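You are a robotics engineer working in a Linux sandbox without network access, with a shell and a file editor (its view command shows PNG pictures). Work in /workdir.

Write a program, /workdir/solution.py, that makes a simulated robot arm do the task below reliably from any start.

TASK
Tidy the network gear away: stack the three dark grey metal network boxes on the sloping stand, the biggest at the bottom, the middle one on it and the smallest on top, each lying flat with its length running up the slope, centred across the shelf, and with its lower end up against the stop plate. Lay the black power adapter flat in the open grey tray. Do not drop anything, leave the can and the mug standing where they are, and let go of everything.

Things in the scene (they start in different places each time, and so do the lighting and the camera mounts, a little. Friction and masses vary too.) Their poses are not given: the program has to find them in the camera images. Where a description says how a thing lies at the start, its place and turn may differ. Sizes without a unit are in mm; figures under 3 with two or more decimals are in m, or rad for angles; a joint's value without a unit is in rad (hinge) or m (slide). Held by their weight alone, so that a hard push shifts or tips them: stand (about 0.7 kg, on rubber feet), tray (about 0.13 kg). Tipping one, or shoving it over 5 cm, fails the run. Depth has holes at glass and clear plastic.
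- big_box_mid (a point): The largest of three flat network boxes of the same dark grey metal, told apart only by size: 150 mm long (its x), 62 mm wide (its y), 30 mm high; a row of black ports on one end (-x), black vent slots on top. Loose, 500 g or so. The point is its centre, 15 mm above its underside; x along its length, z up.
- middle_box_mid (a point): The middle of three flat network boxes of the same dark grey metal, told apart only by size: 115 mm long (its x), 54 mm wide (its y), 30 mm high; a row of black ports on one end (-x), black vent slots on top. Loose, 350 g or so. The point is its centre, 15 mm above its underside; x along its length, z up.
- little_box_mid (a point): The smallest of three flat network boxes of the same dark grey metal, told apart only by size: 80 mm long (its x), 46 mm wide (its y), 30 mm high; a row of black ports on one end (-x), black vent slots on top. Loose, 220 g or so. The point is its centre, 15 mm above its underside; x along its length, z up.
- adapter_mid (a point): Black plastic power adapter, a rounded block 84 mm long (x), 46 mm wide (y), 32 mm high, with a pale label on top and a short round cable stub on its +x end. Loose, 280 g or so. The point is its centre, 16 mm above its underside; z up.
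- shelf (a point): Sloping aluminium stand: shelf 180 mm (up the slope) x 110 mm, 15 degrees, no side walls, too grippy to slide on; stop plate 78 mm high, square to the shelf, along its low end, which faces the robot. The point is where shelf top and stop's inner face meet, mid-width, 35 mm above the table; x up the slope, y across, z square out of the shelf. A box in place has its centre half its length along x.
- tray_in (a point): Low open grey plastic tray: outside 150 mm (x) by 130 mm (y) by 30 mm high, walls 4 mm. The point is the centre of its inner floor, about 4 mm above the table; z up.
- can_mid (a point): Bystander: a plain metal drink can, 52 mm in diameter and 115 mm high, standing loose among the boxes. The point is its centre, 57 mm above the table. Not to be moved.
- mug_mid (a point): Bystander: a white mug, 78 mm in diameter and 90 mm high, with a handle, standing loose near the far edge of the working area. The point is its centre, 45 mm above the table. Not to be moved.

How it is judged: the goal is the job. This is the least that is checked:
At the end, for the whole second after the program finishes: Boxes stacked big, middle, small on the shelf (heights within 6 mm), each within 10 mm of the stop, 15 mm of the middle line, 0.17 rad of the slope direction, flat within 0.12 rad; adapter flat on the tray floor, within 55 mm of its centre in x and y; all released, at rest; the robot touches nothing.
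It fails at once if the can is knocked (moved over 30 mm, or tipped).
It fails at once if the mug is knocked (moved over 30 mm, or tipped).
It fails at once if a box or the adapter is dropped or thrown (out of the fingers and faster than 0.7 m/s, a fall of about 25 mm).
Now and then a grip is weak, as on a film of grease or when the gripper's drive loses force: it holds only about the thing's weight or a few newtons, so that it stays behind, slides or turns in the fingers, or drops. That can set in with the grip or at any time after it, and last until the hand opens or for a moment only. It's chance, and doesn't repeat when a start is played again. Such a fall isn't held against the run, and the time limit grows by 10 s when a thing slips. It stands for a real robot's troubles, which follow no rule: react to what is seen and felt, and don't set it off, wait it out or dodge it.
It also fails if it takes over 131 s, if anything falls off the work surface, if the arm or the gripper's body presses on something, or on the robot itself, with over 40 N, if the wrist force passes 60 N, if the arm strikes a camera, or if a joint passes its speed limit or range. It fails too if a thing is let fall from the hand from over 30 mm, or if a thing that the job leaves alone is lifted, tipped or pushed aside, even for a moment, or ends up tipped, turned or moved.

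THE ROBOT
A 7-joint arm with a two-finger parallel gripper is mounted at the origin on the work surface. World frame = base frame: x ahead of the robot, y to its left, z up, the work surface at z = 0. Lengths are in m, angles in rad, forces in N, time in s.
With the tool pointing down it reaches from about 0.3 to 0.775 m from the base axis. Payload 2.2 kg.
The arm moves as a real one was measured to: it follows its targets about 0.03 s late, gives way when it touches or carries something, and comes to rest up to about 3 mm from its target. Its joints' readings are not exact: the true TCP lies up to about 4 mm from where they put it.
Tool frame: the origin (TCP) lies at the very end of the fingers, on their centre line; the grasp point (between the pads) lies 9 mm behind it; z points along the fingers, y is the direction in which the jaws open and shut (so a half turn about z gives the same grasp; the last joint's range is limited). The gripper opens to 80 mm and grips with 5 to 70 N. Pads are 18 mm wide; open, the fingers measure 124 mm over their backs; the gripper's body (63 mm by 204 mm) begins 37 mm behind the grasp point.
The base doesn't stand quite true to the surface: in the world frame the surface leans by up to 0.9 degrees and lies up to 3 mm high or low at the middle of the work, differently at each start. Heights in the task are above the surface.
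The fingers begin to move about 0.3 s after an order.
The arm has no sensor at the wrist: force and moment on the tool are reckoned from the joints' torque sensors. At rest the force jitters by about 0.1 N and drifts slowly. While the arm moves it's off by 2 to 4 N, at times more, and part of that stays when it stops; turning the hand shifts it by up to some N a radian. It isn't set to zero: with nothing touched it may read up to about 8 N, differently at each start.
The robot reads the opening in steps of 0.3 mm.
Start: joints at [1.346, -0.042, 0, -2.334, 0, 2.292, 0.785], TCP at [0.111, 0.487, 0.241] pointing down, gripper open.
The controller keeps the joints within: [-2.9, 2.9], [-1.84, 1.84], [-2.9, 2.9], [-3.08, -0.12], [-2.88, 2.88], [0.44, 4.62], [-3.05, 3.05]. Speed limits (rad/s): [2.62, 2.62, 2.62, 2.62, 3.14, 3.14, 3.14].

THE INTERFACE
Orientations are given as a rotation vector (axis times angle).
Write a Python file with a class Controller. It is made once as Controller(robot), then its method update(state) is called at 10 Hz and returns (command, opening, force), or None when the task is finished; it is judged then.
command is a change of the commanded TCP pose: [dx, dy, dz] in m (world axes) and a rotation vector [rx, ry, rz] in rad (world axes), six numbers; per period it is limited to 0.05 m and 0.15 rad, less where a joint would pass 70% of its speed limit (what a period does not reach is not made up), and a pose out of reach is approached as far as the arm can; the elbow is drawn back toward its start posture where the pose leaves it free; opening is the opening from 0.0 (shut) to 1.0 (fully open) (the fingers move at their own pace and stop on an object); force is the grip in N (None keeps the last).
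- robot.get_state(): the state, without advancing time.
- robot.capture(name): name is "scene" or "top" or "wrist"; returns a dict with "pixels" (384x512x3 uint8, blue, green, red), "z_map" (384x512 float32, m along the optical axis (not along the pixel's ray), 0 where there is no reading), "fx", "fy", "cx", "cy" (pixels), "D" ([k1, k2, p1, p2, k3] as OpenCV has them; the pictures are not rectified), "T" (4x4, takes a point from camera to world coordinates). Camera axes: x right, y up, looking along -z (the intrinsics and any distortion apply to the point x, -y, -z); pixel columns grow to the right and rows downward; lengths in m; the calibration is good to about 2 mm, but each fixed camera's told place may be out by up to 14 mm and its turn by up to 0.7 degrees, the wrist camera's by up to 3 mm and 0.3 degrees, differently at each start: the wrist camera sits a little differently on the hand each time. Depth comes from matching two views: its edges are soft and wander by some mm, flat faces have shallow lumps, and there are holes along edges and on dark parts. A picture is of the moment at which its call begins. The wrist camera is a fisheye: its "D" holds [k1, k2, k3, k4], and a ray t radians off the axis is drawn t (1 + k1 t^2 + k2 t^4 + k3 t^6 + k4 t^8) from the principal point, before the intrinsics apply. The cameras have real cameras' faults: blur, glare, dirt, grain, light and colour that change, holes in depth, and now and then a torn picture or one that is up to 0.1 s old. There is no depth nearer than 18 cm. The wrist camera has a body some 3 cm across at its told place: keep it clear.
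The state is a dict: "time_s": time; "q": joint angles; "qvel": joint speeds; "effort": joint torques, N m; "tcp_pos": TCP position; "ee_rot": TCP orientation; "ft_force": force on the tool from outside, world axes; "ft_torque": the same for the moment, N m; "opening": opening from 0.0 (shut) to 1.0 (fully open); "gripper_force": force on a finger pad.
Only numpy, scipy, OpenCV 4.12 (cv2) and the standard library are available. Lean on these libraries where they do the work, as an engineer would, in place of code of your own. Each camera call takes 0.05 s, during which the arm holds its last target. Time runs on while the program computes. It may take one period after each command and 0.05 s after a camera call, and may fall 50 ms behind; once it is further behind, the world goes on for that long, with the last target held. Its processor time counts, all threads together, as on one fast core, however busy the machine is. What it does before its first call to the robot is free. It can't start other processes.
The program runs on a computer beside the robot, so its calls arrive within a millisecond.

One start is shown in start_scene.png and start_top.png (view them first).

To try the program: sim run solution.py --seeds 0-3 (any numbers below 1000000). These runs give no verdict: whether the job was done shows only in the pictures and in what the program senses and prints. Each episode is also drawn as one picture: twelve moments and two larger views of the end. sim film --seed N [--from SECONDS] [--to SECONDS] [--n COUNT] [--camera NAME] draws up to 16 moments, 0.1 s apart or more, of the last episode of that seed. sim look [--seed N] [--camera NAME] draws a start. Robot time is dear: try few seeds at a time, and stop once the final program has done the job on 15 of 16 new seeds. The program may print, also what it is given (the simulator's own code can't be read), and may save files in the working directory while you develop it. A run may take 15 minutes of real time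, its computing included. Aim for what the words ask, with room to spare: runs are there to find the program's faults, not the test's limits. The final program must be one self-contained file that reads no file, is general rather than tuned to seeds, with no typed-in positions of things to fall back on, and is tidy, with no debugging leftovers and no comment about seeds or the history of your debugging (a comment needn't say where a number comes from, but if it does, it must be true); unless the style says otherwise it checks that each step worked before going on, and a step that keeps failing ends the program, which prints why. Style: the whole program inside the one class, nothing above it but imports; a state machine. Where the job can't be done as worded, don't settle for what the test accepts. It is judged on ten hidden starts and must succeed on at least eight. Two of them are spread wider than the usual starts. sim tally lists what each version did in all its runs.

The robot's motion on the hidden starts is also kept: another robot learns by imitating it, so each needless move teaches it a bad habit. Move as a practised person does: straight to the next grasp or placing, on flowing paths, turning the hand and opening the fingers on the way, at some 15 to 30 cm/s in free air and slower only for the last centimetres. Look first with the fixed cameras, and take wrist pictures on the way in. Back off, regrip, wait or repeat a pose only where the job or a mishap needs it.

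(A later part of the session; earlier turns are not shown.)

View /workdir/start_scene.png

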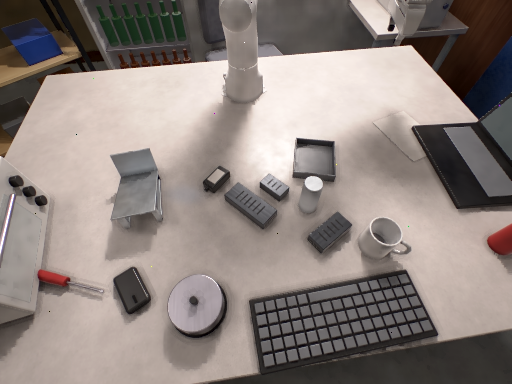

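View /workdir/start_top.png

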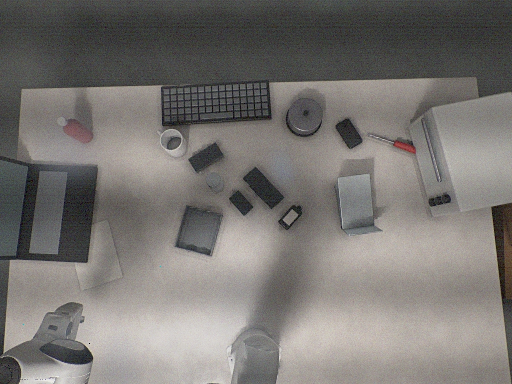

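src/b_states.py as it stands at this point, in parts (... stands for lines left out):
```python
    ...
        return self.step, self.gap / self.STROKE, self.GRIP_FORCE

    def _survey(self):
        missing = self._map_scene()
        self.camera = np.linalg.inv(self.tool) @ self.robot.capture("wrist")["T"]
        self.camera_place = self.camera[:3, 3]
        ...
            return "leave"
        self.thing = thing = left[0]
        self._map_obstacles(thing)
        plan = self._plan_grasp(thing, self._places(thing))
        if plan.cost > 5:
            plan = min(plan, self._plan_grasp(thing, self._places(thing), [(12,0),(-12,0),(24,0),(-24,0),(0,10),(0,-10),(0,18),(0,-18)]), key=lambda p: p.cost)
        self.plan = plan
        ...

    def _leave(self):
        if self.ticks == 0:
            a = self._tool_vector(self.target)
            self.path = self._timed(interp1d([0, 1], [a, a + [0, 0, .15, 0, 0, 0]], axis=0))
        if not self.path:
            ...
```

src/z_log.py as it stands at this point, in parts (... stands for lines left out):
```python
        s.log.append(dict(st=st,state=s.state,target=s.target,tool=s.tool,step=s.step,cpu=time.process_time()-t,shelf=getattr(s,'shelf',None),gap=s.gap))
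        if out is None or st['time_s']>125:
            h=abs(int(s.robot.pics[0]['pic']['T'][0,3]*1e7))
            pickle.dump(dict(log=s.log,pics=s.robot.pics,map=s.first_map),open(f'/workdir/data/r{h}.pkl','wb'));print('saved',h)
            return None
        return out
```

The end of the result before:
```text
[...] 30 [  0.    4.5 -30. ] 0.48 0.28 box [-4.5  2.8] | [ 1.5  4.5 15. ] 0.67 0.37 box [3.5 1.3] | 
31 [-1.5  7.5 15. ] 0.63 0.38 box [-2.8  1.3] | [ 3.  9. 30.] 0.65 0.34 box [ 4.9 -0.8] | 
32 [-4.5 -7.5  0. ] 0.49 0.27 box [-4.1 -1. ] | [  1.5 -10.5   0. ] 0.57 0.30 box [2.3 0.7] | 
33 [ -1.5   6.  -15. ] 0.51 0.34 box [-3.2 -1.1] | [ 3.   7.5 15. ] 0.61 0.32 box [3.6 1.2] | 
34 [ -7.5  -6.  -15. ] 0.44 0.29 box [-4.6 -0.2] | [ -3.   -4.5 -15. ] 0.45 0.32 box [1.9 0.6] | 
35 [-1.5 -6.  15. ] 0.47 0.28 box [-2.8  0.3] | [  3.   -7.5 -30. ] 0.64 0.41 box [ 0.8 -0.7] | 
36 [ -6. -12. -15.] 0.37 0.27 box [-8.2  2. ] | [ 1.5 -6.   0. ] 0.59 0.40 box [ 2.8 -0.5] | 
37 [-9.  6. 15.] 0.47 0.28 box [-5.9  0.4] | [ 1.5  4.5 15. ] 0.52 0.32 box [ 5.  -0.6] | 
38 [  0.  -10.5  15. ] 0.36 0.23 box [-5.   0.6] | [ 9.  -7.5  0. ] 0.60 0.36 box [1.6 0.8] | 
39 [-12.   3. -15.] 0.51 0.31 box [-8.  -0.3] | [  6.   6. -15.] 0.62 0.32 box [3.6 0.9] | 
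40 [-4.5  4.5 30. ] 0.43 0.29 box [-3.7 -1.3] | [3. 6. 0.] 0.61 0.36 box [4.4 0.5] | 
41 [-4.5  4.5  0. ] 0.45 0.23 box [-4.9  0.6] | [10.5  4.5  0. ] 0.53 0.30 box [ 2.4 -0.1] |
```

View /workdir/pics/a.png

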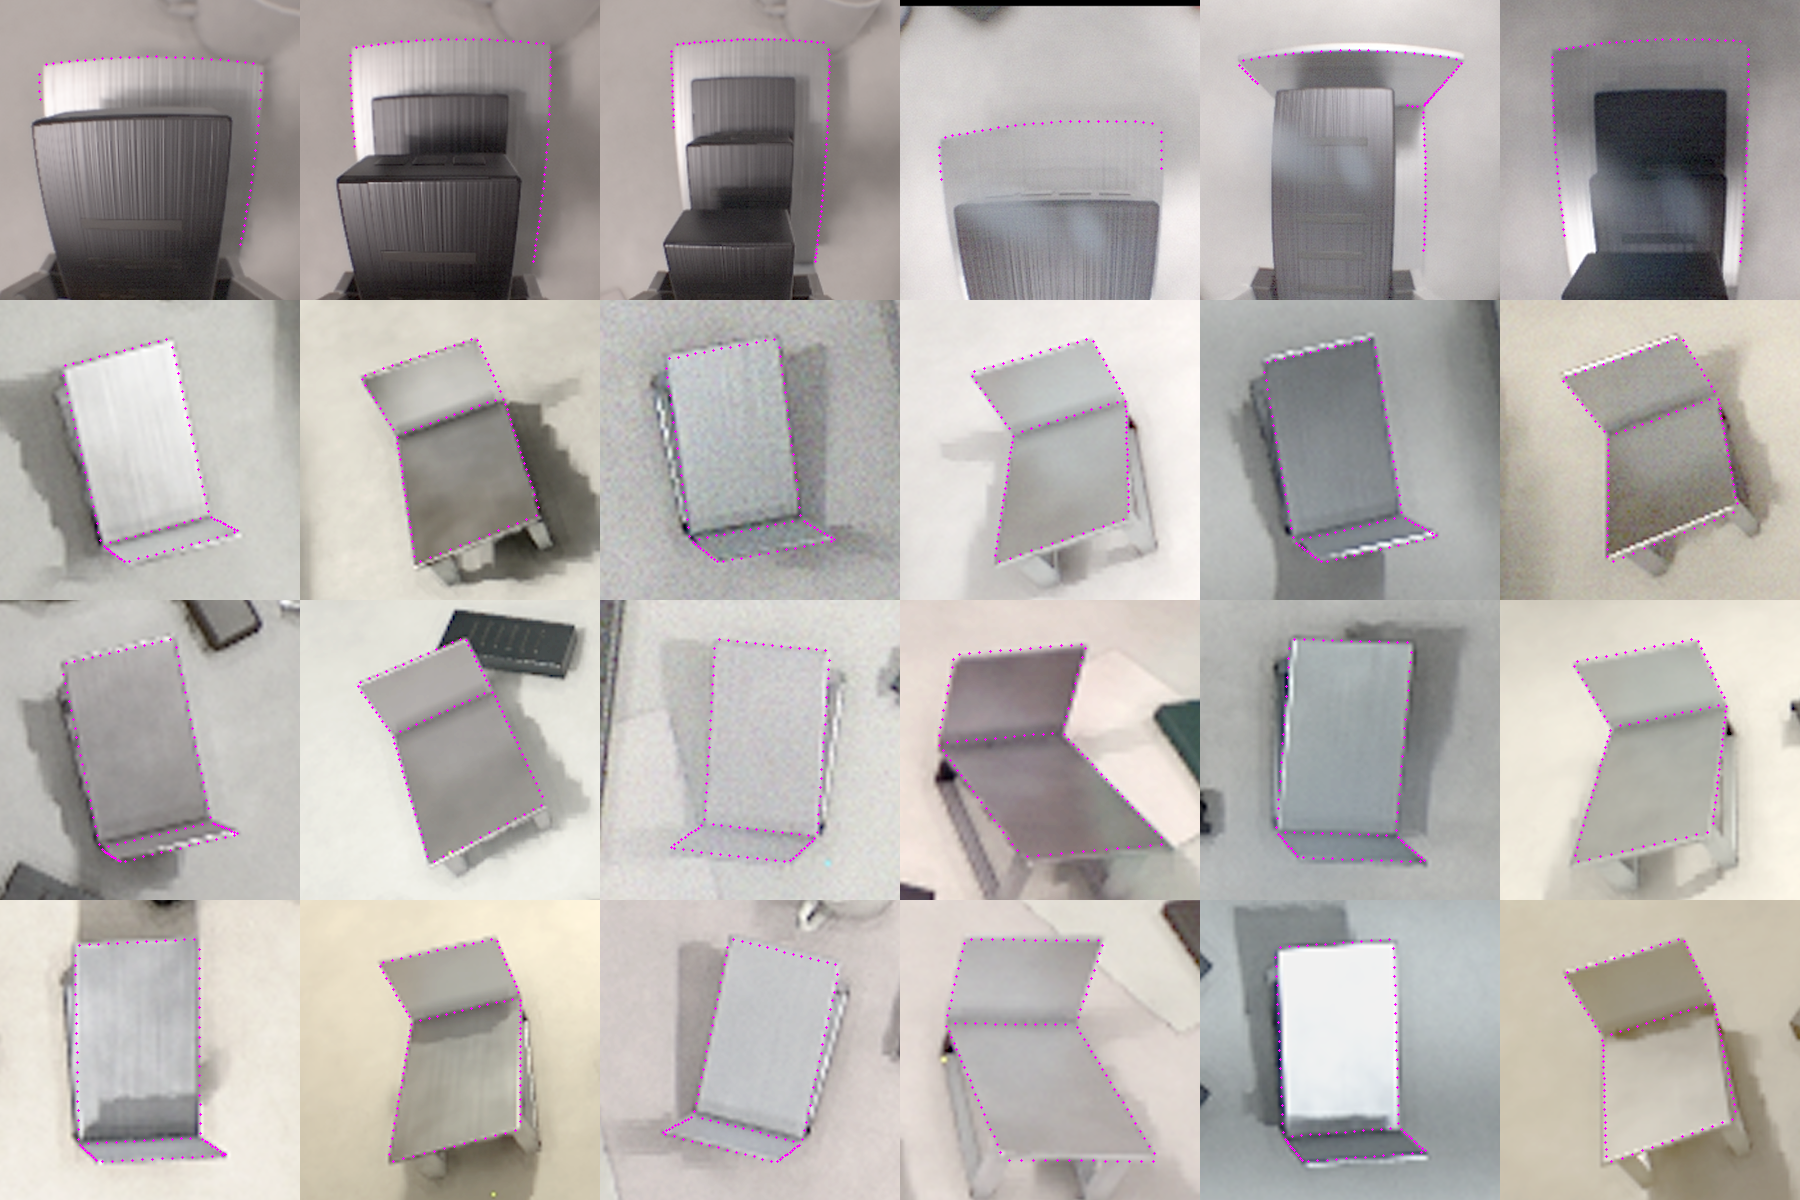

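```bash
cd /workdir; cat > src/b_states.py <<'E'
    def __init__(self, robot):
        self.robot = robot
        self.things = {name: SimpleNamespace(name=name, size=np.array(size), pose=None, tries=0,
                                             weight=self.WEIGHTS[name], placed=False)
                       for name, size in self.SIZES.items()}
        self.state, self.ticks = "survey", 0
        # What has been seen.
        self.rays, self.corrections = {}, {}
        self.table = self.shelf = self.tray = None
        self.shelf_trim = np.eye(4)  # from the shelf on the map to the shelf the hand meets
        self.fixed = self.bystanders = self.distances = None
        # The robot, as sensed and as commanded.
        self.joints = self.rest_joints = self.tool = self.camera_place = None
        self.openings, self.forces, self.lags = deque(maxlen=2), deque(maxlen=6), deque(maxlen=4)
        self.pad_force = 0.0
        self.target, self.path, self.step, self.gap = None, [], np.zeros(6), self.STROKE
        # The move in hand.
        self.thing = self.plan = None

    def update(self, state):
        self._sense(state)
        self.ticks += 1
        while following := getattr(self, "_" + self.state)():
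            self.state, self.ticks = following, 0
            if following == "done":
                return None
        self._advance()
        return self.step, self.gap / self.STROKE, self.GRIP_FORCE

    # ------------------------------------------------------------------ states
    # Each returns the next state, which starts in the same period, or None to stay.

    def _survey(self):
        """Find everything before moving."""
        missing = self._map_scene()
        if not missing:
            self.camera_place = (np.linalg.inv(self.tool) @ self.robot.capture("wrist")["T"])[:3, 3]
            return "choose"
        return self._give_up("cannot find the " + ", ".join(missing)) if self.ticks > 3 else None

    def _choose(self):
        """Settle on the next thing, its grasp and its place, and plan the way in."""
        due = [self.things[name] for name in self.STACK if not self.things[name].placed][:1]
        if not self.things["adapter"].placed:
            due.insert(0, self.things["adapter"])
        if not due:
            return "withdraw"
        plans = []
        for thing in due:
            plans.append(self._plan_move(thing))
            if plans[0].cost < 8:
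                break
        plan = min(plans, key=lambda each: each.cost)
        self.plan, self.thing = plan, plan.thing
        if plan.cost >= self.IMPOSSIBLE:
            return self._give_up(f"there is no room to grip the {self.thing.name}")
        self.thing.tries += 1
        if self.thing.tries > self.MAX_TRIES:
            return self._give_up(f"the {self.thing.name} failed {self.MAX_TRIES} times")
        if self.thing is not plans[-1].thing:
            self._map_obstacles(self.thing)

        grasp = self.thing.pose @ plan.hold
        drop = np.clip(0.215 - grasp[2, :3] @ self.camera_place, 0.11, 0.19)
        self.path = self._timed(self._plan_path(grasp, self._hand_points(plan.gap), drops=[drop]))
        left = self._periods_below(grasp[2, 3] + drop + 0.015)
        plan.looks, plan.sightings = [left + 2, left - 1], []
        return "reach"

    def _reach(self):
        """Go to the grasp, correcting it from wrist pictures on the way in."""
        thing, plan = self.thing, self.plan
        if self.ticks > 4 and self._bumped():
            return self._mishap(f"met something on the way to the {thing.name}")
        if self.ticks == 5:
            self.gap = plan.gap
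        if self._look_due():
            self._sight_thing()
            self._steer(thing.pose @ plan.hold)
            if not plan.looks and not plan.sightings:
                return self._mishap(f"the {thing.name} is not where it was", coast=True)
        # The fingers start late, so they are told to close just before the hand arrives.
        if len(self.path) <= 3:
            self.gap = 0.0
        return None if self.path else "grip"

    def _grip(self):
        """Check that the jaws have closed firmly on the thing, and plan the way to its place."""
        thing, plan = self.thing, self.plan
        firm = self.pad_force > 0.5 * self.GRIP_FORCE
        closed = np.ptp(self.openings) < 0.001 and self.opening < plan.gap - 0.003
        if not (closed or firm and self.opening < thing.size[1]) and self.ticks < 14:
            return None
        if not (firm and thing.size[1] - 0.004 < self.opening < plan.width + 0.004):
            print(f"no firm grip on the {thing.name}")
            return "reopen"
        self._sight_grip()
        self._start_carry()
        return "carry"

    def _reopen(self):
        """Open a bad grip; close again if the thing is between the jaws, else look for it."""
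        thing, plan = self.thing, self.plan
        if self.ticks == 0:
            plan.between = thing.size[1] - 0.002 < self.opening < plan.width + 0.002
            self.gap = plan.gap
        if self.opening < plan.gap - 0.002 and self.ticks < 14:
            return None
        if not plan.between or thing.tries >= self.MAX_TRIES:
            return "withdraw"
        thing.tries += 1
        self.gap = 0.0
        return "grip"

    def _carry(self):
        """Take the thing to just short of its place, watching for it to slip."""
        thing, plan = self.thing, self.plan
        if self._empty():
            return self._mishap(f"the {thing.name} slipped out", coast=True)
        if self.ticks > 5 and self._bumped():
            if np.linalg.norm(self._difference(plan.place @ plan.hold, self.tool)[:3]) < 0.012:
                return "release"
            print(f"the {thing.name} met something")
            self._sight_slip(self._wrist_gradients())
            self.path, self.step = [], np.zeros(6)
            plan.parking = True
            return "divert"
        if self._look_due():
            gradients = self._wrist_gradients()
            slipped = self._sight_slip(gradients)
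            if not plan.looks and self._stacking():
                self._sight_shelf(gradients, reach=0.012)
            if slipped > 0.008:
                return "divert"
            self._steer(self._standoff())
        if self.path:
            return None
        plan.free_force = np.median(list(self.forces)[-3:], axis=0)
        return "abut" if self._stacking() else "lower"

    def _divert(self):
        """Plan afresh for a thing that has shifted in the fingers, to its place or to the table."""
        self.plan.diversions += 1
        if self.plan.diversions > self.MAX_TRIES or not self._replan_place():
            return self._give_up(f"there is no way to put the {self.thing.name} down")
        self._start_carry(self._coast())
        self.forces.clear()
        return "carry"

    def _abut(self):
        """Move the box down the slope until it is felt, or known, to touch the stop plate."""
        if self._empty():
            return "release"
        up_slope = (self.shelf @ self.shelf_trim)[:3, 0]
        beyond = self._difference(self.plan.place @ self.plan.hold, self.target)[:3] @ up_slope
        pressure = (self.forces[-1] - self.plan.free_force) @ up_slope
        if beyond > 0.0014 or pressure > (2.5 if beyond > -0.001 else 4):
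            return "lower"
        self._nudge(-up_slope * min(self.TOUCH_SPEED * self.PERIOD, 0.0015 - beyond))
        return None

    def _lower(self):
        """Lower the thing until its weight is borne."""
        if self._empty():
            return "release"
        up = (self.shelf if self._stacking() else self.table)[:3, 2]
        beyond = self._difference(self.plan.place @ self.plan.hold, self.tool)[:3] @ up
        if (self.forces[-1] - self.plan.free_force) @ up > max(self.thing.weight, 3.5):
            if self._stacking() and abs(beyond) < 0.008:
                self.shelf_trim = self.shelf_trim @ self._pose(z=-beyond)
            return "release"
        if beyond > 0.02:
            return self._give_up(f"nothing bears the {self.thing.name} at its place")
        self._nudge(-up * self.TOUCH_SPEED * self.PERIOD)
        return None

    def _release(self):
        """Let go, and check how the thing lies."""
        thing, plan = self.thing, self.plan
        if self.ticks == 0:
            self.path, self.gap = [], min(plan.width + 0.012, self.STROKE)
            plan.dropped = self._empty()
        if self.opening < self.gap - 0.008:
            return self._give_up("the gripper does not open") if self.ticks > 20 else None
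        thing.pose = self.tool @ np.linalg.inv(plan.hold)
        if plan.dropped or plan.parking or self._stacking() and not self._sight_released():
            return "withdraw"
        thing.placed = self._in_place(thing)
        return "choose" if thing.placed else self._mishap(f"the {thing.name} lies askew")

    def _withdraw(self):
        """Rise clear, to where the wrist camera has depth."""
        if self.ticks == 0:
            lead_in = self._coast()
            start = self._tool_vector(lead_in[-1] if lead_in else self.target)
            end = np.r_[start[:2], max(start[2] + 0.02, self._look_height()), start[3], 0, np.pi]
            end[:2] *= min(0.70 / np.linalg.norm(end[:2]), 1)
            middle = np.r_[start[:2], 0.2 * start[2] + 0.8 * end[2], start[3:]]
            polygon = [start, (start + middle) / 2, middle, end]
            self.path = lead_in + self._timed(BSpline([0, 0, 0, 0.5, 1, 1, 1], polygon, 2),
                                              gently=False)
        return None if self.path else "inspect"

    def _inspect(self):
        """Find the things again, after a mishap or at the end, and see which are in place."""
        missing = self._relocate()
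        if missing:
            if self.ticks < 3:
                return None
            if self.plan.stood_aside:
                return self._give_up("cannot find the " + ", ".join(missing))
            return "stand_aside"
        return "done" if all(thing.placed for thing in self.things.values()) else "choose"

    def _stand_aside(self):
        """Swing the arm out of the fixed cameras' sight of the place it was over."""
        if self.ticks == 0:
            self.plan.stood_aside = True
            swings = np.linspace(0, -np.copysign(0.6, self.target[1, 3]), 20)
            arc = [self._tool_vector(self._pose(z=0.1 * abs(swing), yaw=swing) @ self.target)
                   for swing in swings]
            self.path = self._timed(make_interp_spline(np.linspace(0, 1, 20), arc), gently=False)
        return None if self.path else "inspect"

    # ------------------------------------------------------------------ sensing and moving

    @property
    def opening(self):
        return self.openings[-1]

    def _sense(self, state):
        self.joints = np.array(state["q"])
        self.tool = self._moved(np.eye(4), np.r_[state["tcp_pos"], state["ee_rot"]])
        self.openings.append(state["opening"] * self.STROKE)
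        self.forces.append(np.array(state["ft_force"]))
        self.pad_force = state["gripper_force"]
        if self.target is None:
            self.target, self.rest_joints = self.tool, self.joints
        # A lasting offset with no force behind it is a step that the arm has cut short.
        self.lags.append(self._difference(self.tool, self.target) + 0.3 * self.step)
        if len(self.lags) == self.lags.maxlen and np.ptp(self.forces, axis=0).max() < 6:
            lasting = np.median([np.min(self.lags, 0), np.max(self.lags, 0), np.zeros(6)], axis=0)
            if len(self.path) > 1 and (np.abs(lasting) > np.repeat([0.004, 0.025], 3)).any():
                self.target = self._moved(self.target, lasting)
                self.lags.clear()

    def _advance(self):
        """Take the next step of the path, slowing down where a joint would run too fast."""
        self.step = np.zeros(6)
        if not self.path:
            return
        step = self._difference(self.path[0], self.target)
        rates = np.linalg.lstsq(self._kinematics(self.joints)[1], step, rcond=None)[0] / self.PERIOD
        excess = max(np.abs(rates).max() / self.JOINT_SPEED, np.linalg.norm(step[:3]) / 0.04,
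                     np.linalg.norm(step[3:]) / 0.148)
        if excess > 1:
            self.path = [self._moved(a, self._difference(b, a) / excess)
                         for a, b in zip([self.target] + self.path, self.path)] + self.path[-1:]
        goal = self.path.pop(0)
        self.step, self.target = self._difference(goal, self.target), goal

    def _nudge(self, shift):
        self.path = [self._moved(self.target, np.r_[shift, 0, 0, 0])]

    def _coast(self):
        """Poses that bring the present motion gently to rest."""
        if np.linalg.norm(self.step[:3]) < 0.012:
            return []
        return [self._moved(self.target, share * self.step) for share in (0.65, 0.95)]

    def _periods_below(self, height):
        """For how many periods at its end the path stays under a height."""
        above = [k for k, pose in enumerate(self.path) if pose[2, 3] > height]
        return len(self.path) - 1 - max(above, default=0)

    def _look_due(self):
        """Whether the path has come to one of the points at which a picture was planned."""
        due = bool(self.plan.looks) and len(self.path) <= self.plan.looks[0]
        if due:
            self.plan.looks.pop(0)
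        return due

    def _bumped(self):
        return np.linalg.norm(self.forces[-1] - np.median(self.forces, axis=0)) > self.BUMP_FORCE

    def _empty(self):
        return self.opening < self.thing.size[1] - 0.006

    def _stacking(self):
        return self.thing.name in self.STACK and not self.plan.parking

    def _look_height(self):
        over_stand = np.linalg.norm(self.target[:2, 3] - self.shelf[:2, 3]) < 0.2
        return 0.27 if over_stand else 0.22

    def _standoff(self):
        """The tool pose just short of the place, allowing for the arm's sag under the load."""
        shift = np.array([0, 0, self.thing.weight / self.STIFFNESS])
        shift += self.shelf[:3, :3] @ self.STANDOFF if self._stacking() else [0, 0, 0.005]
        return self._moved(self.plan.place @ self.plan.hold, np.r_[shift, 0, 0, 0])

    def _start_carry(self, lead_in=()):
        """Plan the path to the place, and where on it to check the grip."""
        plan, goal = self.plan, self._standoff()
        points = np.vstack([self._hand_points(self.opening),
                            self._load_points(self.thing, plan.hold)])
        rises = (0.001, 0.03, 0.06) if plan.diversions else (0.025, 0.06, 0.10)
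        curve = self._plan_path(goal, points, rises, start=lead_in[-1] if lead_in else None,
                                loaded=True)
        self.path = [*lead_in, *self._timed(curve)]
        plan.looks = [self._periods_below(goal[2, 3] + 0.025)]
        # Held off its centre, a thing swings down when the grip weakens: look before arriving.
        off_centre = abs((plan.hold @ self._pose(z=-self.PAD_DEPTH))[0, 3]) > 0.006
        near = sum(np.linalg.norm(pose[:2, 3] - goal[:2, 3]) < 0.13 for pose in self.path)
        if off_centre and min(near, len(self.path) - 5) > plan.looks[0] + 2:
            plan.looks.insert(0, min(near, len(self.path) - 5))

    def _mishap(self, what, coast=False):
        print(what)
        self.path, self.gap = [], max(self.gap, self.opening)
        if not coast:
            self.step = np.zeros(6)
        return "withdraw"

    @staticmethod
    def _give_up(why):
        print("stopping:", why)
        return "done"

    def _in_place(self, thing):
        if self._upset(thing):
            return False
        if thing.name == "adapter":
            local = np.linalg.inv(self.tray @ self._pose(z=thing.size[2] / 2)) @ thing.pose
            limits, straight = (0.045, 0.04, 0.008), True
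        else:
            local = np.linalg.inv(self._places(thing)[0][0]) @ thing.pose
            limits, straight = (0.007, 0.010, 0.008), abs(local[1, 0]) < 0.12
        return bool(straight and (np.abs(local[:3, 3]) < limits).all()
                    and local[2, 2] > np.cos(0.1))

E
cat > src/d_see3.py <<'E'
    def _fit_edges(self, pictures, edges, pose, blocks, pivot=None, **ranges):
        """The pose near a given one at which edges best match some pictures, and its score.

        Each range is (reach, step) for one of x, y, z, yaw, pitch, roll about the pivot.
        """
        pivot = pose if pivot is None else pivot
        spans = [ranges.get(axis, (0, 1)) for axis in ("x", "y", "z", "yaw", "pitch", "roll")]
        moves = self._lattice(*[(-reach, reach, 2 * round(reach / step) + 1)
                                for reach, step in spans])
        poses = pivot @ self._matrix(moves) @ (np.linalg.inv(pivot) @ pose)
        scores = np.mean([self._edge_scores(each, edges, poses, blocks) for each in pictures], 0)
        remoteness = ((moves / [reach or 1 for reach, _ in spans]) ** 2).sum(1)
        best = np.argmax(scores - 0.005 * remoteness)
        return poses[best], scores[best]

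    def _fit_block_edges(self, pictures, thing, pose, blocks, **search):
        return self._fit_edges(pictures, self._block_edges(thing.size), pose,
                               [*blocks, (pose, thing.size - 0.002)], **search)

    def _stand_base(self, shelf):
        """A level frame under the middle of the shelf."""
        return shelf @ self._pose(x=self.SHELF_SIZE[0] / 2, pitch=self.SLOPE)

    # ------------------------------------------------------------------ looking closer

    def _wrist_gradients(self):
        picture = self.robot.capture("wrist")
        return self._gradients(picture, picture["T"])

    def _shift_map(self, change):
        """Move all that the fixed cameras have found."""
        self.table, self.shelf, self.tray = change @ [self.table, self.shelf, self.tray]
        self.corrections = {name: change @ each for name, each in self.corrections.items()}
        for thing in self.things.values():
            thing.pose = change @ thing.pose

    def _sight_thing(self):
        """Measure the thing to be gripped; until a box is stacked, the map goes with it."""
        thing, sightings = self.thing, self.plan.sightings
        view = self._look("wrist")
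        pose = self._fit_thing([view], self._recentred(view, thing), thing.size)
        if pose is None:
            return
        sightings.append(pose)
        if len(sightings) == 2:
            # The hand is descending, so a late picture shows the thing too low.
            pose[2, 3] = max(pose[2, 3], sightings[0][2, 3] - 0.001)
        if not self.things[self.STACK[0]].placed and thing.tries == 1:
            tilt = self._difference(self._fit_table(view), self.table) * [0, 0, 0, 0.4, 0.4, 0]
            shift = self._difference(pose, thing.pose) * [1, 1, 1, 0, 0, 0]
            self._shift_map(self._moved(thing.pose, shift + tilt) @ np.linalg.inv(thing.pose))
        thing.pose = pose

    def _recentred(self, view, thing):
        """A thing's pose, moved to the middle of the depth points about its top."""
        local = self._apply(np.linalg.inv(thing.pose), view.points)
        local = local[np.abs(local[:, 2] - thing.size[2] / 2) < 0.016]
        centre = np.array([0, 0, thing.size[2] / 2])
        for margin in (0.014, 0.012, 0.008):
            near = local[(np.abs(local - centre)[:, :2] < thing.size[:2] / 2 + margin).all(1)]
            if len(near) > 30:
                centre = np.r_[np.percentile(near[:, :2], [3, 97], axis=0).mean(0),
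                               np.median(near[:, 2])]
        return thing.pose @ self._pose(*centre[:2], centre[2] - thing.size[2] / 2)

    def _sight_grip(self):
        """Measure how the thing sits in the closed jaws."""
        thing, plan = self.thing, self.plan
        pictures, blocks = [self._wrist_gradients()], self._hand_blocks(self.tool)
        wedged = plan.option[4:].any() and self.opening > thing.size[1]
        fits = []
        for skew in (1, 0.7, 0.4) if wedged else (0,):
            hold = self._holds(thing, plan.option * [1, 1, 1, 1, skew, skew])
            fits.append(self._fit_block_edges(pictures, thing, self.tool @ np.linalg.inv(hold),
                                              blocks, x=(0.004, 0.001), y=(0.004, 0.001),
                                              z=(0.003, 0.0015), yaw=(0.025, 0.025)))
        pose, plan.sharpness = self._fit_block_edges(
            pictures, thing, max(fits, key=lambda fit: fit[1])[0], blocks, x=(0.001, 0.0005),
            y=(0.0005, 0.0005), z=(0.001, 0.001), yaw=(0.016, 0.008))
        plan.hold, plan.opening = np.linalg.inv(pose) @ self.tool, self.opening

    def _sight_slip(self, gradients):
        """Follow the thing if it has slid or turned in the jaws; returns how far its ends moved."""
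        thing, plan = self.thing, self.plan
        blocks, pads = self._hand_blocks(self.tool), self.tool @ self._pose(z=-self.PAD_DEPTH)
        held = pose = self.tool @ np.linalg.inv(plan.hold)

        def fit(start, **ranges):
            return self._fit_block_edges([gradients], thing, start, blocks, pivot=pads, **ranges)

        if self.opening < min(thing.size[1], plan.opening - 0.001):
            side = held[:3, 1] * np.sign(held[:3, 1] @ pads[:3, 1])
            squared = self._moved(pads, np.r_[0, 0, 0, np.cross(side, pads[:3, 1])])
            pose = fit(squared @ np.linalg.inv(pads) @ held, x=(0.004, 0.001), y=(0.004, 0.001),
                       z=(0.004, 0.002))[0]
        still = fit(pose, x=(0.0005, 0.0005), y=(0.0005, 0.0005), pitch=(0.01, 0.01))[1]
        if still < 0.85 * plan.sharpness:
            slid = fit(pose @ self._pose(z=-0.006), x=(0.006, 0.0015), z=(0.012, 0.002),
                       pitch=(0.16, 0.04))
            swung = [fit(pads @ self._pose(z=0.002, pitch=turn) @ np.linalg.inv(pads) @ pose,
                         x=(0.002, 0.002), z=(0.004, 0.002), pitch=(0.16, 0.032))
                     for turn in np.outer([0.35, 0.7, 1.05, 1.4], [-1, 1]).ravel()
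                     if slid[1] < 0.85 * plan.sharpness and self._sinks(pads, pose, turn)]
            moved, score = fit(max([slid, *swung], key=lambda each: each[1])[0], x=(0.0015, 0.0005),
                               z=(0.002, 0.001), pitch=(0.03, 0.01))
            if score > max(1.25 * still, still + 0.06):
                pose = moved
        corners = self._load_points(thing, np.eye(4))
        slip = np.linalg.norm(self._apply(pose - held, corners), axis=1).max()
        if slip > 0.002:
            print(f"the {thing.name} moved {1000 * slip:.0f} mm in the fingers")
        plan.hold, plan.opening = np.linalg.inv(pose) @ self.tool, self.opening
        return slip

    def _sinks(self, pads, pose, turn):
        """Whether gravity could swing a thing that way about the pads."""
        swung = pads @ self._pose(pitch=turn) @ np.linalg.inv(pads) @ pose
        return swung[2, 3] < pose[2, 3] + 0.001

    def _sight_shelf(self, gradients, reach):
        """Measure the shelf past the box in the hand, and move the box's place with it."""
        blocks = self._hand_blocks(self.tool)
        blocks.append((self.tool @ np.linalg.inv(self.plan.hold), self.thing.size + 0.008))
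        blocks += [(each.pose, each.size + 0.006) for each in self.things.values() if each.placed]
        before, edges = self.shelf @ self.shelf_trim, self._stand_edges()
        shelf, _ = self._fit_edges([gradients], edges, before, blocks, self._stand_base(before),
                                   x=(reach, 0.0015), y=(reach, 0.0015), z=(0.003, 0.003),
                                   yaw=(0.025, 0.025))
        shelf, score = self._fit_edges([gradients], edges, shelf, blocks, self._stand_base(shelf),
                                       x=(0.001, 0.0005), y=(0.0014, 0.0007), z=(0.002, 0.001),
                                       yaw=(0.016, 0.008))
        if score > 0.2:
            self.shelf_trim = np.linalg.inv(self.shelf) @ shelf
            self.plan.place = shelf @ np.linalg.inv(before) @ self.plan.place

    def _sight_released(self):
        """Measure a box just let go, and the shelf under it; returns whether it was seen."""
        thing, gradients = self.thing, self._wrist_gradients()
        thing.pose, score = self._fit_block_edges(
            [gradients], thing, thing.pose, self._hand_blocks(self.tool), x=(0.008, 0.0008),
            y=(0.0016, 0.0008), z=(0.0015, 0.0015), yaw=(0.015, 0.015), pitch=(0.02, 0.02))
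        self._sight_shelf(gradients, reach=0.003)
        return score > 0.45 * self.plan.sharpness

    def _relocate(self):
        """Find each thing anew and judge it; returns the names of those not found."""
        views = [self._look(camera) for camera in ("wrist", "scene", "top")]
        heights = np.fmin.reduce([self._height_map(view, self.table) for view in views])
        missing = []
        for thing in sorted(self.things.values(), key=lambda each: each is self.thing):
            pose = self._fit_thing(views[:1], thing.pose, thing.size, tilting=True)
            if thing is not self.thing and self._undisturbed(thing, heights):
                continue
            if pose is not None:
                thing.pose = pose
            elif not self._find_fallen(thing, views, heights):
                missing.append(thing.name)
            thing.placed = thing.name not in missing and self._in_place(thing)
        for lower, upper in zip(self.STACK, self.STACK[1:]):
            self.things[upper].placed &= self.things[lower].placed
        return missing

    def _undisturbed(self, thing, heights):
        """Whether a height map agrees with the uncovered part of a thing's top."""
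        core = [((0, 0, 0), thing.size - [0.016, 0.016, 0])]
        top = self._draw(np.zeros(self.GRID, np.float32), thing.pose, core)
        others = cv2.dilate(self._scene_heights(thing), np.ones((5, 5)))
        shown = (cv2.erode(top, np.ones((3, 3))) > others) & np.isfinite(heights)
        return shown.sum() < 20 or np.mean(np.abs(heights - top)[shown] < 0.012) > 0.7

    def _find_fallen(self, thing, views, heights):
        """Look for a thing, lying in any way, among what the map does not account for."""
        known = cv2.dilate(self._scene_heights(thing), np.ones((5, 5)))
        extra = cv2.morphologyEx(np.uint8(self._filled(heights) > known + 0.012), cv2.MORPH_OPEN,
                                 np.ones((5, 5)))
        _, labels, stats, _ = cv2.connectedComponentsWithStats(extra)
        points = np.vstack([view.points for view in views])
        local = self._apply(np.linalg.inv(self.table), points)
        cells = np.clip(np.rint((local[:, :2] - self.CORNER) / self.CELL).astype(int),
                        0, np.subtract(self.GRID, 1))
        on_top = np.abs(heights[tuple(cells.T)] - local[:, 2]) < 0.006
        owners = labels[tuple(cells.T)] * on_top
        length, width, height = self.SIZES[thing.name]
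        sizes = np.array([(length, width, height), (length, height, width), (height, width, length)])
        for label in 1 + np.argsort(-stats[1:, cv2.CC_STAT_AREA])[:4]:
            face, sides = self._main_face(points[owners == label].astype(float))
            errors = np.abs(np.sort(sizes[:, :2]) - np.sort(sides)).sum(1)
            if errors.min() > 0.05:
                continue
            size = sizes[errors.argmin()]
            rough = face @ self._pose(z=-size[2] / 2, yaw=np.pi / 2 * (size[0] < size[1]))
            for witnesses in (views[:1], views):
                pose = self._fit_thing(witnesses, rough, size, tilting=True)
                if pose is not None:
                    thing.pose, thing.size = pose, size
                    return True
        return False

    def _main_face(self, points):
        """Pose, x along its length, and sides of the largest upward face among some points."""
        if len(points) < 40:
            return None, (np.inf, np.inf)
        a, b, c = np.random.default_rng(0).choice(points, (3, 80))
        normals = np.cross(b - a, c - a)
        normals /= np.linalg.norm(normals, axis=1, keepdims=True) + 1e-12
        inliers = np.abs(points @ normals.T - (a * normals).sum(1)) < 0.003
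        best = np.argmax(inliers.sum(0) * (np.abs(normals[:, 2]) > 0.6))
        points = points[inliers[:, best]]
        normal = np.linalg.eigh(np.cov(points.T))[1][:, 0]
        face = self._pose(*points.mean(0))
        face[:3, :3] = Rotation.align_vectors(normal * np.sign(normal[2]), [0, 0, 1])[0].as_matrix()
        flat = np.float32(self._apply(np.linalg.inv(face), points)[:, :2])
        centre, sides, angle = cv2.minAreaRect(flat)
        yaw = np.radians(angle) + np.pi / 2 * (sides[0] < sides[1])
        return face @ self._pose(*centre, yaw=yaw), sides

E
python3 - <<'E'
from ed import *
sub('a_head','from itertools','from collections import deque\nfrom itertools')
sub('a_head','BSpline, interp1d','BSpline, make_interp_spline')
sub('a_head','''    and at the end choose -> leave -> done. A mishap leads through withdraw -> search
    back to choose.''','''    and at the end choose -> withdraw -> inspect -> done. A weak grip leads to reopen, a thing
    that shifts in the fingers to divert, and any other mishap through withdraw and inspect
    back to choose.''')
sub('a_head','    PERIOD = 0.1\n','    STIFFNESS = 2200.0\n    PERIOD = 0.1\n')
sub('a_head','''    ACCELERATION = 0.7
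''','''    JOINT_SPEED = 1.6
    ACCELERATION = 0.9
''')
sub('a_head','[0.005, 0, 0.005]','[0.0035, 0, 0.004]')
sub('a_head','    MAX_TRIES = 5\n','    BUMP_FORCE = 11.0\n    MAX_TRIES = 6\n    IMPOSSIBLE = 100.0  # the cost of a grasp that cannot be made\n')
func('c_geom','_joint_frames','''
    def _kinematics(self, joints):
        """The tool's pose, its Jacobian and the wrist's height."""
        frames, frame = [], np.eye(4)
        for (a, d, sin_a), c, s in zip(self.LINKS, np.cos(joints), np.sin(joints)):
            cos_a = 1 - abs(sin_a)
            frame = frame @ [[c, -s, 0, a], [s * cos_a, c * cos_a, -sin_a, -d * sin_a],
                             [s * sin_a, c * sin_a, cos_a, d * cos_a], [0, 0, 0, 1]]
            frames.append(frame[:3])
        _, _, axes, origins = np.moveaxis(frames, -1, 0)
        tool = frame @ self._pose(z=self.TOOL_LENGTH, yaw=-np.pi / 4)
        return tool, np.c_[np.cross(axes, tool[:3, 3] - origins), axes].T, origins[5, 2]
''')
func('c_geom','_reachable','''
    def _reachable(self, pose):
        """Whether the arm takes the tool there with its joints well within range."""
        joints = self.rest_joints.copy()
        joints[0] = np.arctan2(pose[1, 3], pose[0, 3])
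        joints[6] = joints[0] + np.pi / 4 - self._heading(pose)
        for _ in range(15):
            tool, jacobian, wrist_height = self._kinematics(joints)
            error = self._difference(pose, tool)
            if np.linalg.norm(error) < 1e-3:
                room = np.minimum(joints - self.JOINT_LOW, self.JOINT_HIGH - joints)
                return room.min() > 0.15 and joints[3] < -0.7 and wrist_height > 0.15
            jacobian[:, 2] = 0
            joints += np.clip(np.linalg.lstsq(jacobian, error, rcond=1e-3)[0], -0.5, 0.5)
        return False
''')
func('c_geom','_tool_vector','''
    @staticmethod
    def _heading(poses):
        """The tool's yaw, wound as the last joint would have it."""
        least = np.arctan2(poses[..., 1, 3], poses[..., 0, 3]) - 0.75 * np.pi
        return least + (np.arctan2(poses[..., 1, 0], poses[..., 0, 0]) - least) % (2 * np.pi)

    def _tool_vector(self, pose):
        """x, y, z, yaw, pitch, roll of a tool pose, fit for interpolating."""
        _, pitch, roll = Rotation.from_matrix(pose[:3, :3]).as_euler("ZYX")
        return np.r_[pose[:3, 3], self._heading(pose), pitch, roll % (2 * np.pi)]
''')
# perception
sub('d_see','''        return SimpleNamespace(eye=pose[:3, 3], points=self._apply(pose, points),
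                               grey=grey.take(valid), picture=picture)''','''        return SimpleNamespace(camera=camera, pose=pose, points=self._apply(pose, points),
                               grey=grey.take(valid), picture=picture)''')
sub('d_see',"the camera's place, and its depth","the camera's pose, its picture, and its depth")
func('d_see','_shift_view','''
    def _correct(self, view, change):
        """Move a fixed camera's view, and all its later ones."""
        self.corrections[view.camera] = change @ self.corrections.get(view.camera, np.eye(4))
        view.pose, view.points = change @ view.pose, self._apply(change, view.points)
''')
sub('d_see','''            axis = np.float32(face[:3, 3] - view.eye)
            rays = view.points - np.float32(view.eye)''','''            eye = np.float32(view.pose[:3, 3])
            axis, rays = np.float32(face[:3, 3]) - eye, view.points - eye''')
sub('d_see','np.tile(view.eye,','np.tile(eye,')
sub('d_see',"Returns the face's pose and its measured size, or","Returns the face's pose, or")
sub('d_see',", yaw=guess[2]), 2 * (half + guess[3:])",", yaw=guess[2])")
sub('d_see',"fit[0] @ self._pose(z=-size","fit @ self._pose(z=-size")
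func('d_see','_map_scene','''
    def _fused_heights(self, views):
        """Each camera smears things away from itself, so the lower height is the truer."""
        heights = np.fmin.reduce([self._height_map(view, self.table) for view in views])
        return cv2.morphologyEx(self._filled(heights), cv2.MORPH_CLOSE, np.ones((3, 3)))

    def _map_scene(self):
        """Find everything with the fixed cameras; returns the names of what is missing."""
        self.corrections = {}
        top, scene = views = [self._look("top", 3), self._look("scene", 3)]
        frames = [self._fit_table(top), self._fit_table(scene)]
        offset = self._register(self._height_map(scene, frames[1]),
                                self._filled(self._height_map(top, frames[0])))
        if offset is None:
            return ["match between the fixed cameras"]
        frames[1] = frames[1] @ offset
        self.table = self._moved(frames[0], self._difference(frames[1], frames[0]) / 2)
        for view, frame in zip(views, frames):
            self._correct(view, self.table @ np.linalg.inv(frame))
        poses = self._find_things(views, self._fused_heights(views))
        if len(poses) < len(self.things):
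            return [name for name in self.things if name not in poses]
        for name, pose in poses.items():
            self.things[name].pose = pose

        # Edges are truer in colour than in depth: bring each camera onto the boxes' edges.
        boxes = [self.things[name] for name in self.STACK]
        for view in views:
            pictures = [self._gradients(view.picture, view.pose)]
            errors = [box.pose - self._fit_block_edges(pictures, box, box.pose, [],
                                                       x=(0.009, 0.001), y=(0.009, 0.001))[0]
                      for box in boxes]
            self._correct(view, self._pose(*np.median(errors, axis=0)[:3, 3]))
        heights = self._fused_heights(views)
        missing = self._find_fixtures(views, heights)
        if not missing:
            self._map_fixed(heights)
        return missing

    def _find_fixtures(self, views, heights):
        """Find the stand and the tray; returns the names of what is missing."""
        rest = self._pose(x=-0.075, z=self.SHELF_HEIGHT, pitch=-self.SLOPE)
        shelf, stand_match = self._find_fixture(heights, rest, self.STAND_PARTS,
                                                np.radians(np.arange(-70, 71, 10)))
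        self.shelf, _ = self._fit_edges(
            [self._gradients(view.picture, view.pose) for view in views], self._stand_edges(),
            shelf, [], self._stand_base(shelf), x=(0.009, 0.0015), y=(0.012, 0.0015),
            yaw=(0.045, 0.015))
        self.tray, tray_match = self._find_fixture(heights, self._pose(z=0.004), self.TRAY_PARTS,
                                                   np.radians(np.arange(-86, 90, 9)), self._ridges)
        return ["stand"] * int(stand_match < 0.7) + ["tray"] * int(tray_match < 0.6)

    def _map_fixed(self, heights):
        """Keep the heights of all that stays put, the can and the mug drawn at full size."""
        fixed = np.where(cv2.medianBlur(heights, 3) > 0.008, heights, 0)
        for thing in self.things.values():
            outline = self._footprint(thing.pose, [((0, 0, 0), self._outline(thing))], 0.012)
            fixed[outline & (fixed < 0.04)] = 0
        fixed[self._footprint(self.shelf, self.STAND_PARTS, 0.015)] = 0
        can = self._find_round(fixed, *self.CAN, hollow=False) < self.CAN[0] + 0.001
        from_mug = self._find_round(np.where(can, 0, fixed), *self.MUG, hollow=True)
        mug = (from_mug < self.MUG[0] + 0.002) | ((from_mug < 0.075) & (fixed > 0.035))
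        fixed[mug], fixed[can] = self.MUG[1], self.CAN[1]
        self.bystanders = can | mug
        self.fixed = self._draw(fixed, self.tray, self.TRAY_PARTS)
''')
# planning
sub('e_plan','''        return [(self.shelf @ self._pose(thing.size[0] / 2, 0, height, yaw), 0)''','''        return [(self.shelf @ self.shelf_trim @ self._pose(thing.size[0] / 2, 0, height, yaw), 0)''')
sub('e_plan','''        return thing.size + ([0.03, 0, 0] if thing.name == "adapter" else 0)
''','''        return thing.size + 0.03 * (thing.size == thing.size.max()) * (thing.name == "adapter")

    def _upset(self, thing):
        """Whether a thing has fallen onto a side or an end; its size is as it lies."""
        return tuple(thing.size) != self.SIZES[thing.name]
''')
sub('e_plan','''where it can be gripped afresh."""''','''where it can be gripped afresh.

        An upset thing is given a quarter turn: from a side onto an end, from an end to flat.
        """''')
sub('e_plan','low - thing.size[0] / 2','low - thing.size.max() / 2')
sub('e_plan','''        places = []
''','''        pitches, height = [0], thing.size[2] / 2
        if self._upset(thing):
            pitches, height = [-np.pi / 2, np.pi / 2], thing.size[0] / 2
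        places = []
''')
sub('e_plan','''self._pose(*cells[best], thing.size[2] / 2, yaw + turn),
                        5 * cost[best]) for turn in (0, -0.8, 0.8)]''','''self._pose(*cells[best], height, yaw + turn, pitch),
                        5 * cost[best])
                       for turn, pitch in product(np.arange(6) * np.pi / 3, pitches)]''')
func('e_plan','_plan_grasp','''
    def _crowding(self, clearance, wanted):
        return 14 * np.maximum(1 - clearance / wanted, 0) ** 2 + self.IMPOSSIBLE * (clearance < 0.003)

    def _body_clearance(self, poses, body):
        """Room for the gripper's body, which has to stay off the table too."""
        upward = (np.linalg.inv(self.table) @ poses)[..., 2, :]
        lowest = (upward[..., :3] @ body.T).min(-1) + upward[..., 3]
        return np.minimum(self._clearance(poses, body), lowest - 0.004)

    def _place_costs(self, ends, start, body, fingers):
        room = np.minimum(self._body_clearance(ends, body), self._clearance(ends, fingers))
        return self._crowding(room, 0.008) + 0.5 * np.abs(self._heading(ends) - self._heading(start))

    def _in_the_way(self, thing):
        """Another thing that lies on this one or in its place, the highest first, or None."""
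        spots = [thing.pose] if self._upset(thing) else [thing.pose, self._places(thing)[0][0]]
        for other in sorted(self.things.values(), key=lambda each: -each.pose[2, 3]):
            if other is thing or other.placed:
                continue
            covered = self._footprint(other.pose, [((0, 0, 0), other.size)], 0)
            for spot, above in zip(spots, (0.01, -0.015)):
                shared = covered & self._footprint(spot, [((0, 0, 0), thing.size)], 0)
                if shared.sum() > 10 and (other.pose - spot)[:3, 3] @ spot[:3, 2] > above:
                    return other
        return None

    def _plan_move(self, thing):
        """How to take a thing to its place, or failing that, what to put aside first."""
        blocker = self._in_the_way(thing)
        thing = blocker or thing
        self._map_obstacles(thing)
        skews = [(side * twist, side * roll) for side in (-1, 1)
                 for twist, roll in ((14, 0), (25, 0), (0, 10), (0, 18))]
        for parking in (True,) if blocker or self._upset(thing) else (False, True):
            places = self._open_places(thing) if parking else self._places(thing)
            plan = self._plan_grasp(thing, places, [(0, 0)], self.IMPOSSIBLE)
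            if plan.cost > 6.5:
                plan = min(plan, self._plan_grasp(thing, places, skews, plan.cost),
                           key=lambda each: each.cost)
            plan.thing, plan.parking, plan.diversions, plan.stood_aside = thing, parking, 0, False
            if plan.cost < self.IMPOSSIBLE:
                break
        return plan

    def _grasp_options(self, thing, skews, ceiling):
        """Ways to grip a thing, with how awkward each is and how wide the thing is then.

        The jaws close across the thing's width. To clear a neighbour the hand may shift along
        the length, grip higher, lean about the jaws' axis, or be skewed by a twist or a roll.
        """
        span = thing.size[0] / 2 - 0.012
        steepest = 50 if self._upset(thing) else 40
        options = np.array([[*rest, *skew] for *rest, skew in product(
            np.linspace(-span, span, 2 * max(round(span / 0.009), 1) + 1), (0, 0.006), (0, np.pi),
            np.radians(np.arange(-steepest, steepest + 1, 10)), np.radians(skews).tolist())])
        shift, rise, _, lean, twist, roll = np.abs(options.T)
        moment, skew = 8 * thing.weight * shift, twist + roll
        awkward = (moment + moment ** 2 + 30 * shift + 150 * rise + 2 * lean + 3 * lean ** 2
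                   + 6 * twist + 12 * roll + (skew > 0))
        widths = thing.size[1] / np.cos(skew) + 0.018 * np.tan(skew)
        keep = (awkward < ceiling) & (widths < self.STROKE - 0.009)
        return options[keep], awkward[keep], widths[keep]

    def _plan_grasp(self, thing, places, skews, ceiling):
        """The plainest grasp, under a ceiling of cost, with room at the thing and at a place."""
        options, costs, widths = self._grasp_options(thing, skews, ceiling)
        holds = self._holds(thing, options)
        grasps, body = thing.pose @ holds, self._body_points()
        gaps = np.minimum(widths + [[0.020], [0.012]], self.STROKE)
        room = np.full(gaps.shape, self.FAR)
        for side, finger in zip((1, -1), np.split(self._finger_points(0), 2)):
            opened = np.tile(grasps, (2, 1, 1, 1))
            opened[..., :3, 3] += opened[..., :3, 1] * side * gaps[..., None] / 2
            room = np.minimum(room, self._clearance(opened, finger))
        gap_costs = self._crowding(room, 0.010) + [[0], [0.8]]
        gaps = np.choose(gap_costs.argmin(0), gaps)
        costs += (gap_costs.min(0) + self._crowding(self._body_clearance(grasps, body), 0.016)
                  + 0.4 * np.abs(self._heading(grasps) - self._heading(self.target)))

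        poses, extras = (np.array(each) for each in zip(*places))
        fingers = self._finger_points(thing.size[1] + 0.012)
        fingers = fingers[fingers[:, 2] < -0.005]
        best = SimpleNamespace(cost=ceiling)
        for k in np.argsort(costs):
            if costs[k] + extras.min() >= best.cost:
                break
            if (np.abs(self._apply(holds[k], body)) < thing.size / 2 + 0.004).all(1).any():
                continue
            ends = poses @ holds[k]
            totals = costs[k] + extras + self._place_costs(ends, grasps[k], body, fingers)
            if totals.min() < best.cost and self._reachable(grasps[k]):
                for m in np.argsort(totals):
                    if totals[m] < best.cost and self._reachable(ends[m]):
                        best = SimpleNamespace(cost=totals[m], option=options[k], hold=holds[k],
                                               width=widths[k], gap=gaps[k], place=poses[m])
        return best

    def _replan_place(self):
        """Choose a place that suits the way the thing is now held; returns whether there is one.

        A thing that hangs too steeply to be laid flat is stood on its end.
        """
        thing, plan = self.thing, self.plan
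        aside = self._open_places(thing)
        rise = (thing.size[0] - thing.size[2]) / 2
        on_end = [(pose @ self._pose(z=rise, pitch=pitch), cost + 30)
                  for (pose, cost), pitch in product(aside, (-np.pi / 2, np.pi / 2))]
        direct = [] if plan.parking else [(pose, cost - 8) for pose, cost in self._places(thing)]
        poses, costs = (np.array(each) for each in zip(*direct, *aside, *on_end))
        ends, fingers = poses @ plan.hold, self._finger_points(thing.size[1] + 0.012)
        costs = costs + self._place_costs(ends, self.target, self._body_points(),
                                          fingers[fingers[:, 2] < -0.005])
        for k in np.argsort(costs):
            if costs[k] < self.IMPOSSIBLE / 2 and self._reachable(ends[k]):
                plan.place, plan.parking = poses[k], k >= len(direct)
                return True
        return False
''')
sub('e_plan','''                   loaded=False):''','''                   start=None, loaded=False):''')
sub('e_plan','''        start, end = self._tool_vector(self.target), self._tool_vector(goal)
''','''        ends = np.array([self.target if start is None else start, goal])
        start, end = map(self._tool_vector, ends)
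''')
sub('e_plan','np.array([self.target, goal])','ends')
sub('e_plan','start + 1.5 * rise * up, end + 1.4 * drop * up','start + (rise + bend[0]) * up, end + (drop + bend[1]) * up')
sub('e_plan','''            first, last =''','''            bend = np.minimum([0.95 * rise, 0.95 * drop], 0.045)
            first, last =''')
sub('e_plan','start + 0.5 * rise * up','start + (rise - bend[0]) * up')
sub('e_plan','end + 0.6 * drop * up','end + (drop - bend[1]) * up')
func('e_plan','_timed','''
    def _timed(self, curve, gently=True):
        """Tool poses along a curve, one for each period, slowing in bends and at the end."""
        vectors = curve(np.linspace(0, 1, 241))
        steps = np.diff(vectors, axis=0) * np.repeat([1, self.SPEED / self.TURN_SPEED], 3)
        lengths = np.linalg.norm(steps.reshape(-1, 2, 3), axis=-1).max(1) + 1e-9
        bends = np.linalg.norm(np.diff(steps / lengths[:, None], axis=0), axis=1) / lengths[1:]
        gone = np.r_[0, np.cumsum(lengths)]
        limits = np.r_[0, np.minimum(np.sqrt(2 * self.ACCELERATION / (bends + 1e-6)), self.SPEED), 0]
        if gently:
            limits = np.minimum(limits, 0.04 + 3.5 * (gone[-1] - gone))
        squares = limits ** 2 + 2 * self.ACCELERATION * np.abs(gone - gone[:, None])
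        speeds = np.sqrt(squares.min(1))
        times = np.r_[0, np.cumsum(2 * lengths / (speeds[1:] + speeds[:-1]))]
        # Smoothing in time keeps the springy arm from ringing.
        fine = np.arange(-0.5, times[-1] / self.PERIOD + 1.2, 0.25) * self.PERIOD
        smooth = ndimage.gaussian_filter1d(
            make_interp_spline(times, vectors, 1)(np.clip(fine, 0, times[-1])), 3, axis=0,
            mode="nearest")
        return list(self._matrix([*smooth[4::4][:-1], vectors[-1]]))
''')
sub('e_plan','len(self.path) - 6, 3, 8','len(self.path) - 4, 4, 7')
E
cat > src/z_log.py <<'E'

import pickle, time, traceback
np.set_printoptions(precision=1,suppress=True,linewidth=170)
Base=Controller
class Spy:
    def __init__(s,r,c): s.r=r;s.c=c;s.pics=[]
    def capture(s,n):
        p=s.r.capture(n);c=s.c
        s.pics.append(dict(cam=n,pic=p,state=c.state,t=c.t,tool=c.tool,step=c.step,table=c.table,shelf=c.shelf,trim=c.shelf_trim,thing=c.thing and c.thing.name,opening=c.opening,corr=dict(c.corrections),
            hold=getattr(c.plan,'hold',None),sharp=getattr(c.plan,'sharpness',None),poses={k:t.pose for k,t in c.things.items()}))
        return p
F=lambda v:'['+' '.join('%.1f'%x for x in v)+']'
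class Controller(Base):
    def __init__(s,r):
        super().__init__(Spy(r,s));s.log=[];s.line=''
    def say(s,x): s.line+=' '+x
    def flush(s):
        if s.line: print(s.line)
        s.line=''
    def rel(s,a,b):
        d=s._difference(np.linalg.inv(b)@a,np.eye(4));return F(np.r_[d[:3]*1e3,np.degrees(d[3:])])
    def off(s,t):
        P=[np.linalg.inv(p)@t.pose for p,_ in s._places(t)[:4]];return s.rel(max(P,key=lambda p:p[0,0]),np.eye(4))
    def _choose(s):
        s.flush();r=super()._choose();p=s.plan
        if r=='reach': s.say('%.1f %s c%.1f %s%s'%(s.t,p.thing.name[:3],p.cost,np.r_[p.option[:2]*1e3,np.degrees(p.option[2:])].round().astype(int).tolist(),' PARK'*int(p.parking)))
        return r
    def _fit_edges(s,*a,**k):
        r=super()._fit_edges(*a,**k);s.sc=getattr(s,'sc',[])+[r[1]];return r
    def _sight_thing(s):
        a=s.thing.pose;super()._sight_thing();s.say('see'+(F((s.thing.pose-a)[:3,3]*1e3) if a is not s.thing.pose else 'FAIL'))
    def _sight_grip(s):
        a=s.plan.hold;super()._sight_grip();s.say('o%.1f grip%s %.2f\n     '%(s.opening*1e3,s.rel(np.linalg.inv(s.plan.hold),np.linalg.inv(a)),s.plan.sharpness))
    def _sight_slip(s,g):
        s.sc=[];a=s.plan.hold;r=super()._sight_slip(g);s.say('hold %.2f/%.2f'%(s.sc[0],s.sc[-1])+(' SLIP@%.1f'%s.t+s.rel(np.linalg.inv(s.plan.hold),np.linalg.inv(a)) if r>1e-4 else ''));return r
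    def _sight_shelf(s,g,reach):
        a=s.shelf_trim;super()._sight_shelf(g,reach);d=np.linalg.inv(a)@s.shelf_trim;s.say('shelf%s %.2f'%(F(np.r_[d[:3,3]*1e3,57*d[1,0]]),s.sc[-1]))
    def _lower(s):
        up=(s.shelf if s._stacking() else s.table)[:3,:3];r=super()._lower()
        if r: s.say('touch'+F(s._difference(s.tool,s.plan.place@s.plan.hold)[:3]@up*1e3))
        return r
    def _sight_released(s):
        s.sc=[];r=super()._sight_released();s.say('REL%s %.2f'%(s.off(s.thing),s.sc[0]));return r
    def _relocate(s):
        s.flush();r=super()._relocate();print('%.1f inspect'%s.t,r,[int(t.placed) for t in s.things.values()],s.thing.name,s.off(s.thing),s.thing.size*1e3);return r
    def update(s,st):
        t=time.process_time();s.t=st['time_s']
        try: out=super().update(st)
        except Exception: print(traceback.format_exc());out=None
        s.log.append(dict(st=st,state=s.state,target=s.target,tool=s.tool,step=s.step,cpu=time.process_time()-t,shelf=s.shelf,gap=s.gap))
        if out is None or st['time_s']>125:
            s.flush();h=abs(int(s.robot.pics[0]['pic']['T'][0,3]*1e7))
            pickle.dump(dict(log=s.log,pics=s.robot.pics,fixed=s.fixed),open(f'/workdir/data/r{h}.pkl','wb'));print('saved',h)
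            return None
        return out
E
bash go.sh 3-6
```

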